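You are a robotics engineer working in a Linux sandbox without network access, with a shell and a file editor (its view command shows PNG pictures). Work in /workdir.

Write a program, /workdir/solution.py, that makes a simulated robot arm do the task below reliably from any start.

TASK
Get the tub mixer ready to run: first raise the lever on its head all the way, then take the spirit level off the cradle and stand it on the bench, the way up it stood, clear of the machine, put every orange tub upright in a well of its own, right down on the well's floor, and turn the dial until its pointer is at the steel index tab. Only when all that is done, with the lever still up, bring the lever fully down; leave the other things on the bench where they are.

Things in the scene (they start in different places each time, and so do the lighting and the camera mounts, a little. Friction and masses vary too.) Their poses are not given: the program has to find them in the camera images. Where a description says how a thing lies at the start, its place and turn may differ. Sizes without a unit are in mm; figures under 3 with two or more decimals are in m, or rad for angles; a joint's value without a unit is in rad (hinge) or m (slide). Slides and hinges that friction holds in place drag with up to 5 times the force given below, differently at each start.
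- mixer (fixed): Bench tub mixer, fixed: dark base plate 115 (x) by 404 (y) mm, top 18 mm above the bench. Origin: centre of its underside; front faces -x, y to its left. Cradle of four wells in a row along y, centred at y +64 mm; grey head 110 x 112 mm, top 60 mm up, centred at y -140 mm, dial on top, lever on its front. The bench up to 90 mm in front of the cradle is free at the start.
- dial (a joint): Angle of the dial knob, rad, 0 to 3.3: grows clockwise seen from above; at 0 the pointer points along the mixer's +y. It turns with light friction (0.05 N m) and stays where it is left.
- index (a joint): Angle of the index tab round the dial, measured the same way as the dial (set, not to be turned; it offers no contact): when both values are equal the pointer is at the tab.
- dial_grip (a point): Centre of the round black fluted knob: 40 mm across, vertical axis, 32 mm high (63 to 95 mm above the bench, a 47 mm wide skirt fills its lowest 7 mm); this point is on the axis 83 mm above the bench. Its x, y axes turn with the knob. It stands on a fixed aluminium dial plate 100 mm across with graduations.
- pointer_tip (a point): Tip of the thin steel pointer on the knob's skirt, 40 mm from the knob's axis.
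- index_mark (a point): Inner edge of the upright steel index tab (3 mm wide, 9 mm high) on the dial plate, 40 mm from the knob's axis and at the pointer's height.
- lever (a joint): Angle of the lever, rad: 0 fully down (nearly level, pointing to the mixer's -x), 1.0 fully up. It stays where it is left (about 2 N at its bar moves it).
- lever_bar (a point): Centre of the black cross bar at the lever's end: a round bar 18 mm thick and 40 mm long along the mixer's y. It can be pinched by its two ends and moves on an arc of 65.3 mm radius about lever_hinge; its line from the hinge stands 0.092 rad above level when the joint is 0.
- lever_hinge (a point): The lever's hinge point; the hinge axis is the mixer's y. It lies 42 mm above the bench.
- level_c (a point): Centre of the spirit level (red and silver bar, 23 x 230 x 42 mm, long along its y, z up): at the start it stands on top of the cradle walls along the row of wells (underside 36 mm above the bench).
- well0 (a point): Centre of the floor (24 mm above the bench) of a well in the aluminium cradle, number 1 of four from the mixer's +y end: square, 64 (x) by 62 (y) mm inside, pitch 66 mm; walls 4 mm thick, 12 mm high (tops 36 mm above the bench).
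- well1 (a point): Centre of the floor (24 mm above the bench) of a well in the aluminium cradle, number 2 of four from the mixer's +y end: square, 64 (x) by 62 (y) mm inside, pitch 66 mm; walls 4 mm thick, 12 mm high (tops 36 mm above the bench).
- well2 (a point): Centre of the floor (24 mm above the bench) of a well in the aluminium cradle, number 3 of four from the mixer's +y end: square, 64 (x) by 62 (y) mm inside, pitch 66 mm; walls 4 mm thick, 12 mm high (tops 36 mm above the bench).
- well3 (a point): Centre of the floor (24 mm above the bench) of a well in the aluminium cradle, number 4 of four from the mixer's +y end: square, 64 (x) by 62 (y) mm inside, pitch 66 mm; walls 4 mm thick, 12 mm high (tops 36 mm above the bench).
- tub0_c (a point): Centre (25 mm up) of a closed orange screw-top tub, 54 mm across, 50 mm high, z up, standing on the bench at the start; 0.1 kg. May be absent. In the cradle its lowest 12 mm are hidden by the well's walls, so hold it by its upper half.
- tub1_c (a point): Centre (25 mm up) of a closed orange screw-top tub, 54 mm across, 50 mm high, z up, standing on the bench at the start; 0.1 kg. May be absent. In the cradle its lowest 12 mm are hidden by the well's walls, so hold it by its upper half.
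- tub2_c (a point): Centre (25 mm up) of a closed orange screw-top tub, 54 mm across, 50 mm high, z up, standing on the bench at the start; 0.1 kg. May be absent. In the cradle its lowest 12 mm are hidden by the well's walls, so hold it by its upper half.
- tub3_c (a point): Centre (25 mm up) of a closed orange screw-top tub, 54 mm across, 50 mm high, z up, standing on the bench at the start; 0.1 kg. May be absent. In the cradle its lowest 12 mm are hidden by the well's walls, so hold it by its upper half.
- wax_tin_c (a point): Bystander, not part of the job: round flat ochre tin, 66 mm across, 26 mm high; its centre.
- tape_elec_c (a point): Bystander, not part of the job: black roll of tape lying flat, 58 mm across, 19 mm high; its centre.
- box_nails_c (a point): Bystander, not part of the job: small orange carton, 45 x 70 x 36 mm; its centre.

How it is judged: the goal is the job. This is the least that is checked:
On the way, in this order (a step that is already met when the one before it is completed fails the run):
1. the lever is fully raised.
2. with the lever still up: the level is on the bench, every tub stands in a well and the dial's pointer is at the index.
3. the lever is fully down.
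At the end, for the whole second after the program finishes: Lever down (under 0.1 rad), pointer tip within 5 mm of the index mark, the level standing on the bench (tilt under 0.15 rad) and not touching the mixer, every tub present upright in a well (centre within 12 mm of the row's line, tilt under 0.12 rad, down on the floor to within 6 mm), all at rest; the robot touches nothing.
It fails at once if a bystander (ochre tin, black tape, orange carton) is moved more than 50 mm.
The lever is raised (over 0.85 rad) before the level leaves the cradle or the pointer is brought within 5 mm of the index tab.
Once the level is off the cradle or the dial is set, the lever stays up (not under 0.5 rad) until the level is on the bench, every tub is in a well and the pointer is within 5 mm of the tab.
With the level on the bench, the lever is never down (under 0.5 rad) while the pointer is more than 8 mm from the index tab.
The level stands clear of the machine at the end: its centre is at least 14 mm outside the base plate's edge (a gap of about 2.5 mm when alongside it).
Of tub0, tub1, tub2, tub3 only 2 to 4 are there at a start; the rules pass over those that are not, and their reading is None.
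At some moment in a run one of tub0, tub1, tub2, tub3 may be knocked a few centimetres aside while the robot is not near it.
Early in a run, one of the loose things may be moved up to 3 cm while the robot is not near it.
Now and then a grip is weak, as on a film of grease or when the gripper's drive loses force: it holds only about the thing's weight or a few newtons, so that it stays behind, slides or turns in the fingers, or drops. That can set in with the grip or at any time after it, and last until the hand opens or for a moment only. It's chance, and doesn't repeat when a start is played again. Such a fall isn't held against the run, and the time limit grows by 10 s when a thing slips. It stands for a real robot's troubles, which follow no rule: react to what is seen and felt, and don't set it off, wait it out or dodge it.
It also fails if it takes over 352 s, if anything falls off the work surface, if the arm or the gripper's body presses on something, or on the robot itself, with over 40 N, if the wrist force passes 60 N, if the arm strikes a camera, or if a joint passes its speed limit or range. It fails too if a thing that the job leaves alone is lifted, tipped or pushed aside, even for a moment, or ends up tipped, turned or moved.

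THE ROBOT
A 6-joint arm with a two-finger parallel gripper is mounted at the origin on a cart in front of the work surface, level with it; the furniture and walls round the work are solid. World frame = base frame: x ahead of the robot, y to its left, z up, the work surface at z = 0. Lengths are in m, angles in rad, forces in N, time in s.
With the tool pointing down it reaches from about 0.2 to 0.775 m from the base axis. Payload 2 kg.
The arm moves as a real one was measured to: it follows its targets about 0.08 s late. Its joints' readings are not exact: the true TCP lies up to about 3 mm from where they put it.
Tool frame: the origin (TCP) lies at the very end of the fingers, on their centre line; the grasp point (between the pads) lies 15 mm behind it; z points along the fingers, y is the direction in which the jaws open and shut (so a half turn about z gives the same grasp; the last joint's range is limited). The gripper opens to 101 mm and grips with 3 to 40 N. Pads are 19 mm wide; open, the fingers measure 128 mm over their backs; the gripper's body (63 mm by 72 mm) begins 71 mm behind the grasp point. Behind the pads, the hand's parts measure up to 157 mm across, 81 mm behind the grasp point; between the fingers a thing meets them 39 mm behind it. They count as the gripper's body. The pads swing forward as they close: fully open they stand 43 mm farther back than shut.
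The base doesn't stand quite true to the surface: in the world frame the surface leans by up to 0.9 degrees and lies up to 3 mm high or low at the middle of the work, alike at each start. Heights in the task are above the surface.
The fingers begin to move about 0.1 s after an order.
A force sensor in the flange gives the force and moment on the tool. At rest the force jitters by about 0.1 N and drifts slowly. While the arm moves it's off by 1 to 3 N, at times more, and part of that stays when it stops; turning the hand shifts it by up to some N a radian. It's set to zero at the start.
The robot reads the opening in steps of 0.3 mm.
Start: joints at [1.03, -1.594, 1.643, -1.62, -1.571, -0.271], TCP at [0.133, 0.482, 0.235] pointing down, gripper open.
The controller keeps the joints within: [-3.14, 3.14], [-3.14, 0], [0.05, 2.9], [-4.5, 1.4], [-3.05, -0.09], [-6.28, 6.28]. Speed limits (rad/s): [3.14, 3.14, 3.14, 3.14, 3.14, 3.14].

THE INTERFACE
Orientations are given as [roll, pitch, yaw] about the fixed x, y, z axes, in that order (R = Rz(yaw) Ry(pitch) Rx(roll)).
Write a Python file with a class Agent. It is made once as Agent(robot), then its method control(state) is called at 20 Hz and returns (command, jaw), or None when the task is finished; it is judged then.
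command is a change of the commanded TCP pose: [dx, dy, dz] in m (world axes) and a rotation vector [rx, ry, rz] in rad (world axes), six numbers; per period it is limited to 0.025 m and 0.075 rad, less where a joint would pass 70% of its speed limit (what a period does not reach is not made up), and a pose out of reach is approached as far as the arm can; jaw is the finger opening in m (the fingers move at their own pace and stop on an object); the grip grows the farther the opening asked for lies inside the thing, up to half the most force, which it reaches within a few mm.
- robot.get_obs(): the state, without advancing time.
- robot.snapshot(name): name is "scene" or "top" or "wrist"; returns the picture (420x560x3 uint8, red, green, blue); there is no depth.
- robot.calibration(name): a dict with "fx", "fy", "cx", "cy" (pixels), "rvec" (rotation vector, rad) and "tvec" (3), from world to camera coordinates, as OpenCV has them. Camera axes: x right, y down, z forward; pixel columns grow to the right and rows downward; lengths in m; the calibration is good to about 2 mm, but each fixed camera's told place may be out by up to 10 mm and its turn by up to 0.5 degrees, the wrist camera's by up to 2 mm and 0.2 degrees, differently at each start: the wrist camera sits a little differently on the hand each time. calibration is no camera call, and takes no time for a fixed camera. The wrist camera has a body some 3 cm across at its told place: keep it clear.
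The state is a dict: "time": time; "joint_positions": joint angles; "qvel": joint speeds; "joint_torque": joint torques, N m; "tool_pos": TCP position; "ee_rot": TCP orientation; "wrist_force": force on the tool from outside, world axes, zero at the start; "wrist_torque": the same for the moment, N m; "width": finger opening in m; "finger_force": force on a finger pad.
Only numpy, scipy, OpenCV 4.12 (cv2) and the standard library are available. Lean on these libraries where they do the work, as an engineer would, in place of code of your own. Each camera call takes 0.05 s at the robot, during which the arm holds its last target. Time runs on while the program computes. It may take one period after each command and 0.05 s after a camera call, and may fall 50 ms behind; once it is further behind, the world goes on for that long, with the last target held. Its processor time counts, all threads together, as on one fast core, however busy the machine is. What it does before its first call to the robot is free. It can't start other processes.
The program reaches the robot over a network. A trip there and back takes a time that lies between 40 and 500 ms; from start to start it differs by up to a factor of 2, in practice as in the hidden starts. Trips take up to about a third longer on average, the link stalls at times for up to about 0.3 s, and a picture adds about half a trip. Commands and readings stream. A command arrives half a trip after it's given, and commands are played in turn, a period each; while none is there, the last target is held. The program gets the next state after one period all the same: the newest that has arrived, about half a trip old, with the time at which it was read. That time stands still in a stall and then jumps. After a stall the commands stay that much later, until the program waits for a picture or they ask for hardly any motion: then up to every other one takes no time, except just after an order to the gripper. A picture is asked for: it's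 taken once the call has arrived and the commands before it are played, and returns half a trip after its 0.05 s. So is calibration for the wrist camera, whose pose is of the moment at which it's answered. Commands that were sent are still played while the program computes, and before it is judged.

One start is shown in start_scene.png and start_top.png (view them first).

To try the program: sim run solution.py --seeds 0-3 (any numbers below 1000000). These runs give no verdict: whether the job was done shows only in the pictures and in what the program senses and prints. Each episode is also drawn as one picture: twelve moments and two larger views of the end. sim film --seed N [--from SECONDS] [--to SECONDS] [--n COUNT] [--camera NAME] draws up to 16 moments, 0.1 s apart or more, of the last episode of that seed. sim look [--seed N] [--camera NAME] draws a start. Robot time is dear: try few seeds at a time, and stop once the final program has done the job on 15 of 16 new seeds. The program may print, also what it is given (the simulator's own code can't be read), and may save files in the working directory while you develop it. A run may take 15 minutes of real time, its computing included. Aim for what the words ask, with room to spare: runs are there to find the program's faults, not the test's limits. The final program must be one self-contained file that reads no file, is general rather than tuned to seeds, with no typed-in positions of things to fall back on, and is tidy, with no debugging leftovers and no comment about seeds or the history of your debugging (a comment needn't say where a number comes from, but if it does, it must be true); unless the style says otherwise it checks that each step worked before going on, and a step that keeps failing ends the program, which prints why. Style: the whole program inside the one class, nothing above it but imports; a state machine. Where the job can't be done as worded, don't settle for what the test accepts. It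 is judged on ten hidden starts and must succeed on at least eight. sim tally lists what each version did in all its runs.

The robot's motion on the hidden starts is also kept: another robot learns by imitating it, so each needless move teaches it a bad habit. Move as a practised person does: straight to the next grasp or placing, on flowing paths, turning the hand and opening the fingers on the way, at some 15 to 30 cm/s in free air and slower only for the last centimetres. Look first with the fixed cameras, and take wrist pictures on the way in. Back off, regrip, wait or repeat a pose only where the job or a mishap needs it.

View /workdir/start_scene.png

View /workdir/start_top.png

```bash
cd /workdir; ls -la; sim --help; sim run --help; sim look --help; sim film --help; nproc; python3 -V
```

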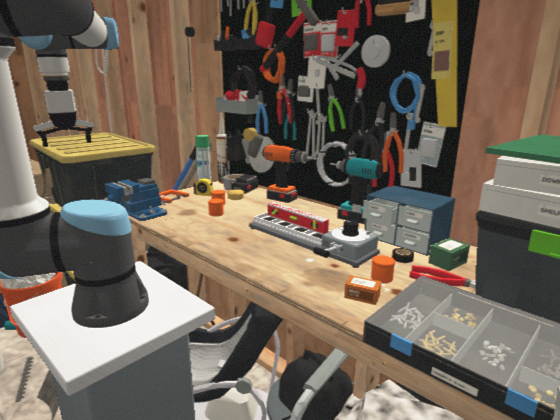

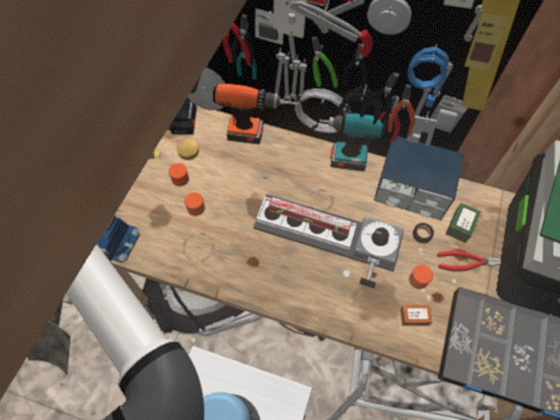

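```text
total 832
drwxr-xr-x  3 agent agent   4096 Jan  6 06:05 .
drwxr-xr-x 23 root  root    4096 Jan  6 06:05 ..
drwxr-xr-x  2 agent agent   4096 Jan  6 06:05 pics
-rw-r--r--  1 agent agent 414761 Jan  1  1970 start_scene.png
-rw-r--r--  1 agent agent 420052 Jan  1  1970 start_top.png
usage: sim [-h] {run,look,film,tally} ...

positional arguments:
  {run,look,film,tally}

options:
  -h, --help            show this help message and exit
usage: sim run [-h] [--seeds SEEDS] [--film] program

positional arguments:
  program

options:
  -h, --help     show this help message and exit
  --seeds SEEDS
  --film
usage: sim look [-h] [--seed SEED] [--camera CAMERA]

options:
  -h, --help       show this help message and exit
  --seed SEED
  --camera CAMERA
usage: sim film [-h] [--seed SEED] [--from START] [--to STOP] [--n N]
                [--camera CAMERA]

options:
  -h, --help       show this help message and exit
  --seed SEED
  --from START
  --to STOP
  --n N
  --camera CAMERA
4
Python 3.13.15
```

```bash
cd /workdir; for s in 0 1 2 3 4 5; do sim look --seed $s --camera top; done; sim look --seed 0 --camera wrist; sim look --seed 0; ls -la pics; python3 -c "import cv2,scipy,numpy;print(cv2.__version__,scipy.__version__,numpy.__version__)"; sim tally
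```

```text
picture: /workdir/pics/look_1.png
picture: /workdir/pics/look_2.png
picture: /workdir/pics/look_3.png
picture: /workdir/pics/look_4.png
picture: /workdir/pics/look_5.png
picture: /workdir/pics/look_6.png
picture: /workdir/pics/look_7.png
picture: /workdir/pics/look_8.png
total 3340
drwxr-xr-x 2 agent agent   4096 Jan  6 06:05 .
drwxr-xr-x 3 agent agent   4096 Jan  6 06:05 ..
-rw-r--r-- 1 agent agent 428727 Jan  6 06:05 look_1.png
-rw-r--r-- 1 agent agent 426229 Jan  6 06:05 look_2.png
-rw-r--r-- 1 agent agent 432025 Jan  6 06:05 look_3.png
-rw-r--r-- 1 agent agent 429701 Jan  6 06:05 look_4.png
-rw-r--r-- 1 agent agent 431041 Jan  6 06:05 look_5.png
-rw-r--r-- 1 agent agent 430959 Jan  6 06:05 look_6.png
-rw-r--r-- 1 agent agent 413248 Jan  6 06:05 look_7.png
-rw-r--r-- 1 agent agent 402481 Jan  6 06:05 look_8.png
4.12.0 1.16.1 2.3.5
no runs yet
```

```bash
cd /workdir; cat > mont.py <<'E'
import cv2,sys,numpy as np
out=sys.argv[1]; cols=int(sys.argv[2]); sc=float(sys.argv[3])
ims=[cv2.resize(cv2.imread(f),None,fx=sc,fy=sc,interpolation=cv2.INTER_CUBIC) for f in sys.argv[4:]]
while len(ims)%cols: ims.append(ims[0]*0)
cv2.imwrite(out,np.vstack([np.hstack(ims[i:i+cols]) for i in range(0,len(ims),cols)]))
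E
python3 mont.py m.png 3 1.2 pics/look_[1-6].png; python3 mont.py m2.png 2 1.6 pics/look_[78].png
```

View /workdir/m.png

View /workdir/m2.png

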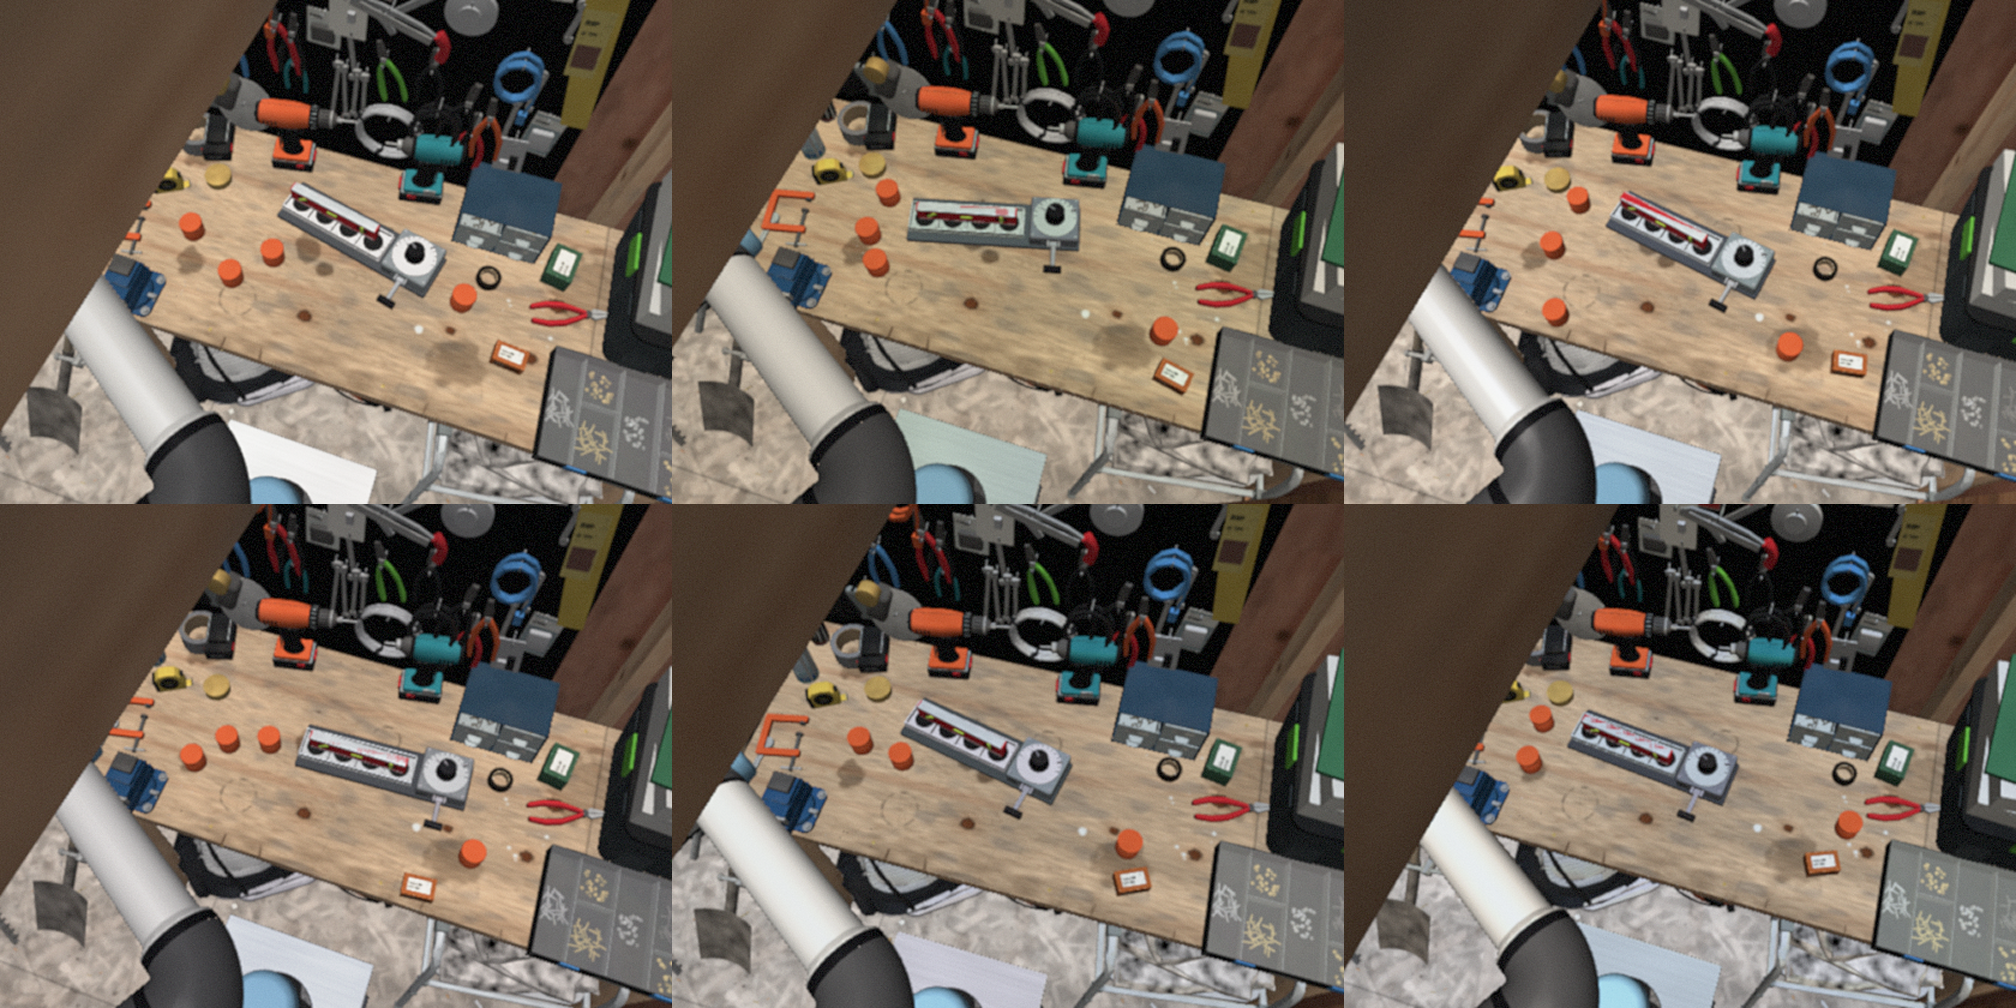

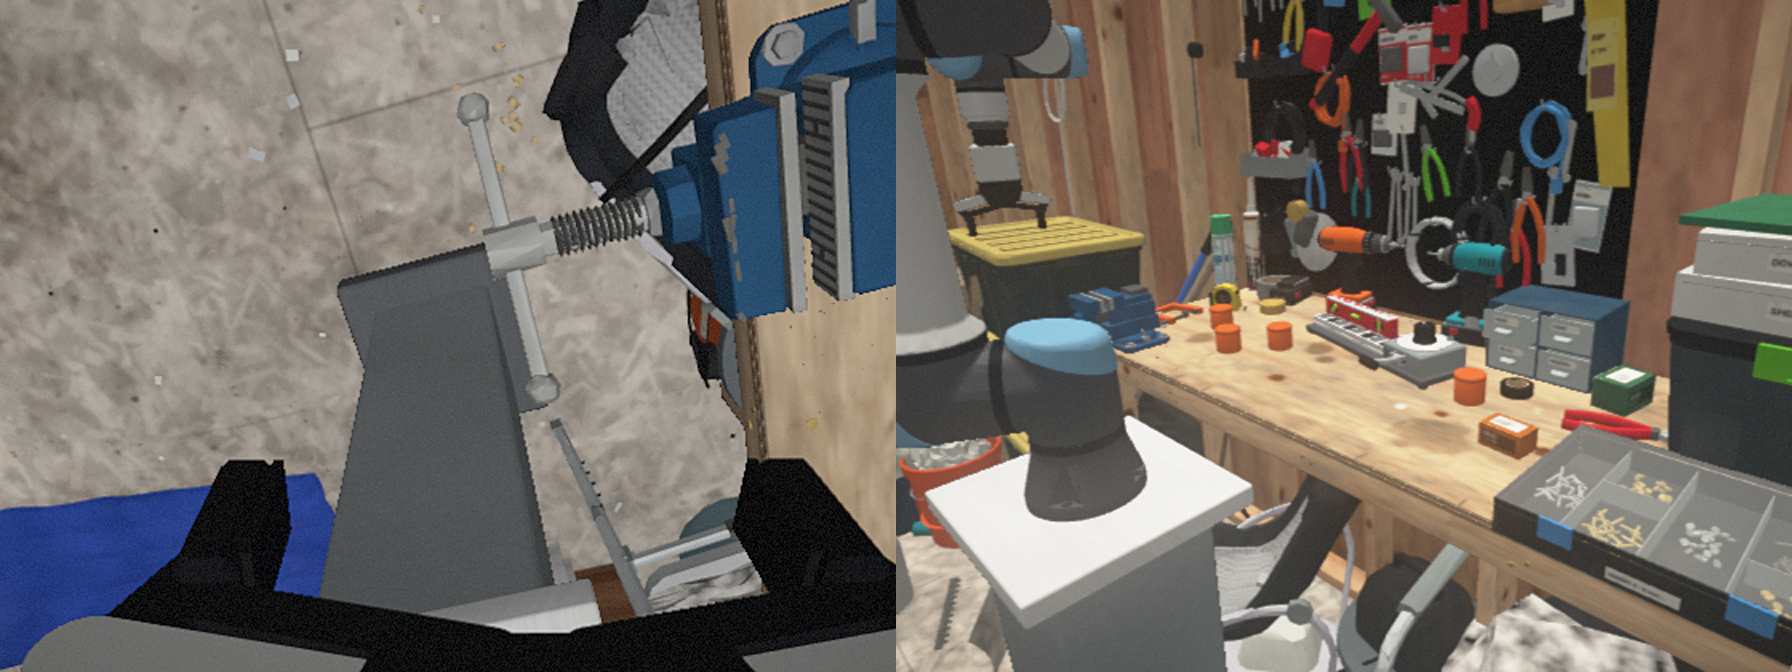

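```bash
cd /workdir; mkdir -p d; cat > probe.py <<'E'
import numpy as np, cv2, pickle, time, os
from scipy.spatial.transform import Rotation as Ro
class Agent:
    def __init__(s,robot):
        s.r=robot; s.g=s.run(); s.log=[]
    def control(s,st):
        s.st=st
        return next(s.g,None)
    def snap(s,n):
        t=s.r.get_obs()['time']
        im=s.r.snapshot(n); t1=s.r.get_obs()['time']; c=s.r.calibration(n); o=s.r.get_obs()
        print(n,t,t1,o['time'],c,o['tool_pos'],o['ee_rot'],o['width'])
        s.log.append((n,im,c,o))
    def go(s,p,yaw,jaw):
        R=Ro.from_euler('xyz',[np.pi,0,yaw]); p=np.array(p)
        dr=(R*s.R.inv()).as_rotvec(); dp=p-s.p
        n=int(max(np.linalg.norm(dp)/0.008,np.linalg.norm(dr)/0.04,10))
        u=np.linspace(0,1,n+1); u=np.diff(u*u*(3-2*u))
        for k in u: yield np.r_[dp*k,dr*k],jaw
        s.p=p; s.R=R
        for k in range(12): yield np.zeros(6),jaw
    def run(s):
        print(s.st)
        s.p=np.array(s.st['tool_pos']); s.R=Ro.from_euler('xyz',s.st['ee_rot'])
        for n in('top','scene','wrist'): s.snap(n)
        y0=s.st['ee_rot'][2]
        for p,y,j in [((.42,.25,.2),y0,.1),((.42,0.05,.2),y0,.1),((.42,-.12,.2),y0,.1),((.42,-.12,.2),y0,.07),((.42,-.12,.2),y0,.054),((.42,-.12,.2),y0,.04),((.42,-.12,.2),y0,.023),((.42,-.12,.2),y0,.0),((.45,-.14,.13),y0,.1)]:
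            yield from s.go(p,y,j)
            s.snap('wrist'); s.snap('scene'); print(s.st['joint_positions'])
        s.snap('top')
        pickle.dump(s.log,open('d/probe.pk','wb'))
E
time sim run probe.py --seeds 0
```

```text
seed 0: ran (25.06 s)
  peaks (forces smoothed over 0.04 s; joint_speed as a share of its limit): {'wrist_N': 1.4, 'joint_speed': 0.18}
  printed:
    {'time': 0.0, 'joint_positions': array([ 1.029696, -1.5939  ,  1.6434  , -1.6203  , -1.5708  , -0.271308]), 'qvel': array([ 0.00093349, -0.00036276, -0.00197656, -0.00012109, -0.00176539,
           -0.00014832]), 'joint_torque': array([-1.61972343e-01, -2.13821578e+01, -2.25105809e+01, -2.44741409e+00,
           -1.68059641e-02,  1.72109623e-02]), 'tool_pos': array([0.13325922, 0.481908  , 0.23499387]), 'ee_rot': array([ 3.14158813e+00, -2.55445470e-06,  1.30100400e+00]), 'wrist_force': array([0., 0., 0.]), 'wrist_torque': array([-8.06386705e-05, -1.13461186e-03,  6.86338511e-04]), 'finger_force': 0.0, 'width': 0.10082}
    top 0.0 0.2583 0.2583 {'fx': 499.15774553917845, 'fy': 499.15774553917845, 'cx': 281.070000233634, 'cy': 213.93138603011187, 'rvec': array([ 2.21990316, -1.61189941,  0.37789726]), 'tvec': array([-0.1198596 ,  0.51500469,  1.15767904])} [0.13325922 0.481908   0.23499387] [ 3.14158813e+00 -2.55450898e-06  1.30099200e+00] 0.10082
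    scene 0.2583 0.6667 0.6667 {'fx': 398.54412978048396, 'fy': 398.54412978048396, 'cx': 276.85712370081444, 'cy': 207.55294750480448, 'rvec': array([ 1.76445011, -0.79823987,  0.51728441]), 'tvec': array([-0.33441781,  0.21860446,  0.85093086])} [0.13325922 0.481908   0.23499387] [ 3.14158813e+00 -2.55450898e-06  1.30099200e+00] 0.10082
    wrist 0.6667 1.0 1.2417 {'fx': 442.5909290363235, 'fy': 442.5909290363235, 'cx': 276.1389710212334, 'cy': 212.76779023268725, 'rvec': array([-2.68787074,  0.36259465,  0.08056945]), 'tvec': array([0.01463078, 0.3703623 , 0.62045344])} [0.13325922 0.481908   0.23499387] [ 3.14158813e+00 -2.55450898e-06  1.30099200e+00] 0.10082
    wrist 4.15 4.55 4.75 {'fx': 442.5909290363235, 'fy': 442.5909290363235, 'cx': 276.1389710212334, 'cy': 212.76779023268725, 'rvec': array([-2.68786916,  0.36259317,  0.08057563]), 'tvec': array([-0.32335623,  0.25090738,  0.52706794])} [0.41999901 0.24999874 0.20000254] [3.14158763e+00 1.31734348e-06 1.30099200e+00] 0.099968
    scene 4.75 5.1083 5.1083 {'fx': 398.54412978048396, 'fy': 398.54412978048396, 'cx': 276.85712370081444, 'cy': 207.55294750480448, 'rvec': array([ 1.76445011, -0.79823987,  0.51728441]), 'tvec': array([-0.33441781,  0.21860446,  0.85093086])} [0.41999901 0.24999874 0.20000254] [3.14158763e+00 1.31734348e-06 1.30099200e+00] 0.099968
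    [ 0.2592   -1.613628  1.75212  -1.70928  -1.5708   -1.041792]
    wrist 6.9833 7.3833 7.6083 {'fx': 442.5909290363235, 'fy': 442.5909290363235, 'cx': 276.1389710212334, 'cy': 212.76779023268725, 'rvec': array([-2.68786935,  0.36259344,  0.08057558]), 'tvec': array([-0.37638096,  0.07578317,  0.44632168])} [0.41999961 0.04999676 0.19999982] [3.14158875e+00 3.42324788e-06 1.30099200e+00] 0.099968
    scene 7.6083 7.9833 7.9833 {'fx': 398.54412978048396, 'fy': 398.54412978048396, 'cx': 276.85712370081444, 'cy': 207.55294750480448, 'rvec': array([ 1.76445011, -0.79823987,  0.51728441]), 'tvec': array([-0.33441781,  0.21860446,  0.85093086])} [0.41999901 0.0500018  0.19999982] [3.14158875e+00 3.42324788e-06 1.30100400e+00] 0.099968
    [-0.203892 -1.779852  1.895544 -1.686492 -1.5708   -1.504872]
    wrist 9.6417 10.05 10.2667 {'fx': 442.5909290363235, 'fy': 442.5909290363235, 'cx': 276.1389710212334, 'cy': 212.76779023268725, 'rvec': array([-2.68786935,  0.36259292,  0.08057542]), 'tvec': array([-0.42145214, -0.07307228,  0.37768747])} [ 0.41999652 -0.11999953  0.19999936] [3.14159032e+00 4.64292093e-06 1.30100400e+00] 0.099968
    scene 10.2667 10.6583 10.6583 {'fx': 398.54412978048396, 'fy': 398.54412978048396, 'cx': 276.85712370081444, 'cy': 207.55294750480448, 'rvec': array([ 1.76445011, -0.79823987,  0.51728441]), 'tvec': array([-0.33441781,  0.21860446,  0.85093086])} [ 0.41999689 -0.11999978  0.19999437] [-3.14158359e+00  8.64726445e-07  1.30099200e+00] 0.099968
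    [-0.590124 -1.744104  1.867224 -1.693908 -1.5708   -1.891092]
    wrist 11.7583 12.1583 12.375 {'fx': 442.5909290363235, 'fy': 442.5909290363235, 'cx': 276.1389710212334, 'cy': 212.76779023268725, 'rvec': array([-2.68786912,  0.36259338,  0.08057548]), 'tvec': array([-0.42145214, -0.07307229,  0.37768751])} [ 0.41999689 -0.11999978  0.19999437] [-3.14158359e+00  8.64617727e-07  1.30100400e+00] 0.06986400000000001
    scene 12.375 12.7417 12.7417 {'fx': 398.54412978048396, 'fy': 398.54412978048396, 'cx': 276.85712370081444, 'cy': 207.55294750480448, 'rvec': array([ 1.76445011, -0.79823987,  0.51728441]), 'tvec': array([-0.33441781,  0.21860446,  0.85093086])} [ 0.41999652 -0.11999953  0.19999936] [3.14159032e+00 4.64292093e-06 1.30100400e+00] 0.06986400000000001
    [-0.5901   -1.744104  1.867224 -1.693908 -1.5708   -1.891104]
    wrist 13.825 14.2167 14.45 {'fx': 442.5909290363235, 'fy': 442.5909290363235, 'cx': 276.1389710212334, 'cy': 212.76779023268725, 'rvec': array([-2.68786939,  0.36259303,  0.08057554]), 'tvec': array([-0.42145212, -0.07307227,  0.37768749])} [ 0.41999652 -0.11999953  0.19999936] [3.14159032e+00 4.64292093e-06 1.30100400e+00] 0.05396
    scene 14.45 14.8333 14.8333 {'fx': 398.54412978048396, 'fy': 398.54412978048396, 'cx': 276.85712370081444, 'cy': 207.55294750480448, 'rvec': array([ 1.76445011, -0.79823987,  0.51728441]), 'tvec': array([-0.33441781,  0.21860446,  0.85093086])} [ 0.41999689 -0.11999978  0.19999437] [-3.14158359e+00  8.64617727e-07  1.30100400e+00] 0.05396
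    [-0.5901   -1.744104  1.867212 -1.693908 -1.5708   -1.891104]
    wrist 15.9167 16.3167 16.575 {'fx': 442.5909290363235, 'fy': 442.5909290363235, 'cx': 276.1389710212334, 'cy': 212.76779023268725, 'rvec': array([-2.68786911,  0.36259318,  0.08057554]), 'tvec': array([-0.42145213, -0.07307233,  0.37768745])} [ 0.41999652 -0.11999953  0.19999936] [3.14159032e+00 4.64292093e-06 1.30100400e+00] 0.040044
    scene 16.575 16.9583 16.9583 {'fx': 398.54412978048396, 'fy': 398.54412978048396, 'cx': 276.85712370081444, 'cy': 207.55294750480448, 'rvec': array([ 1.76445011, -0.79823987,  0.51728441]), 'tvec': array([-0.33441781,  0.21860446,  0.85093086])} [ 0.41999652 -0.11999953  0.19999936] [3.14159032e+00 4.64292093e-06 1.30100400e+00] 0.040044
    [-0.5901   -1.744116  1.867224 -1.693908 -1.5708   -1.891104]
    wrist 18.0667 18.45 18.65 {'fx': 442.5909290363235, 'fy': 442.5909290363235, 'cx': 276.1389710212334, 'cy': 212.76779023268725, 'rvec': array([-2.68786933,  0.3625933 ,  0.08057563]), 'tvec': array([-0.42145209, -0.07307216,  0.37768745])} [ 0.41999689 -0.11999978  0.19999437] [-3.14158359e+00  8.64617727e-07  1.30100400e+00] 0.023004
    scene 18.65 18.975 18.975 {'fx': 398.54412978048396, 'fy': 398.54412978048396, 'cx': 276.85712370081444, 'cy': 207.55294750480448, 'rvec': array([ 1.76445011, -0.79823987,  0.51728441]), 'tvec': array([-0.33441781,  0.21860446,  0.85093086])} [ 0.41999652 -0.11999953  0.19999936] [3.14159032e+00 4.64292093e-06 1.30100400e+00] 0.023004
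    [-0.5901   -1.744116  1.867224 -1.693908 -1.5708   -1.891104]
    wrist 20.1 20.4917 20.7333 {'fx': 442.5909290363235, 'fy': 442.5909290363235, 'cx': 276.1389710212334, 'cy': 212.76779023268725, 'rvec': array([-2.68786925,  0.36259352,  0.08057554]), 'tvec': array([-0.42145212, -0.07307216,  0.37768757])} [ 0.41999652 -0.11999953  0.19999936] [3.14159032e+00 4.64292093e-06 1.30100400e+00] -0.0
    scene 20.7333 21.1 21.1 {'fx': 398.54412978048396, 'fy': 398.54412978048396, 'cx': 276.85712370081444, 'cy': 207.55294750480448, 'rvec': array([ 1.76445011, -0.79823987,  0.51728441]), 'tvec': array([-0.33441781,  0.21860446,  0.85093086])} [ 0.42000069 -0.12000233  0.20000024] [3.14159032e+00 4.64292093e-06 1.30100400e+00] -0.0
    [-0.5901   -1.744104  1.867224 -1.693908 -1.570788 -1.891104]
    wrist 22.15 22.7 22.9167 {'fx': 442.5909290363235, 'fy': 442.5909290363235, 'cx': 276.1389710212334, 'cy': 212.76779023268725, 'rvec': array([-2.68786918,  0.3625933 ,  0.08057543]), 'tvec': array([-0.45572945, -0.05404874,  0.30939991])} [ 0.44999639 -0.13999911  0.12999486] [-3.14158359e+00  8.66139765e-07  1.30100400e+00] 0.099968
    scene 22.9167 23.2917 23.2917 {'fx': 398.54412978048396, 'fy': 398.54412978048396, 'cx': 276.85712370081444, 'cy': 207.55294750480448, 'rvec': array([ 1.76445011, -0.79823987,  0.51728441]), 'tvec': array([-0.33441781,  0.21860446,  0.85093086])} [ 0.44999639 -0.13999911  0.12999486] [-3.14158359e+00  8.66139765e-07  1.30100400e+00] 0.099968
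    [-0.589932 -1.617912  1.939908 -1.892724 -1.5708   -1.890936]
    top 23.2917 23.65 23.65 {'fx': 499.15774553917845, 'fy': 499.15774553917845, 'cx': 281.070000233634, 'cy': 213.93138603011187, 'rvec': array([ 2.21990316, -1.61189941,  0.37789726]), 'tvec': array([-0.1198596 ,  0.51500469,  1.15767904])} [ 0.44999639 -0.13999911  0.12999486] [-3.14158359e+00  8.66139765e-07  1.30100400e+00] 0.099968
seed 0 drawn, picture: /workdir/pics/film_1_0.png
1 run

real	0m30.160s
user	0m0.032s
sys	0m0.004s
```

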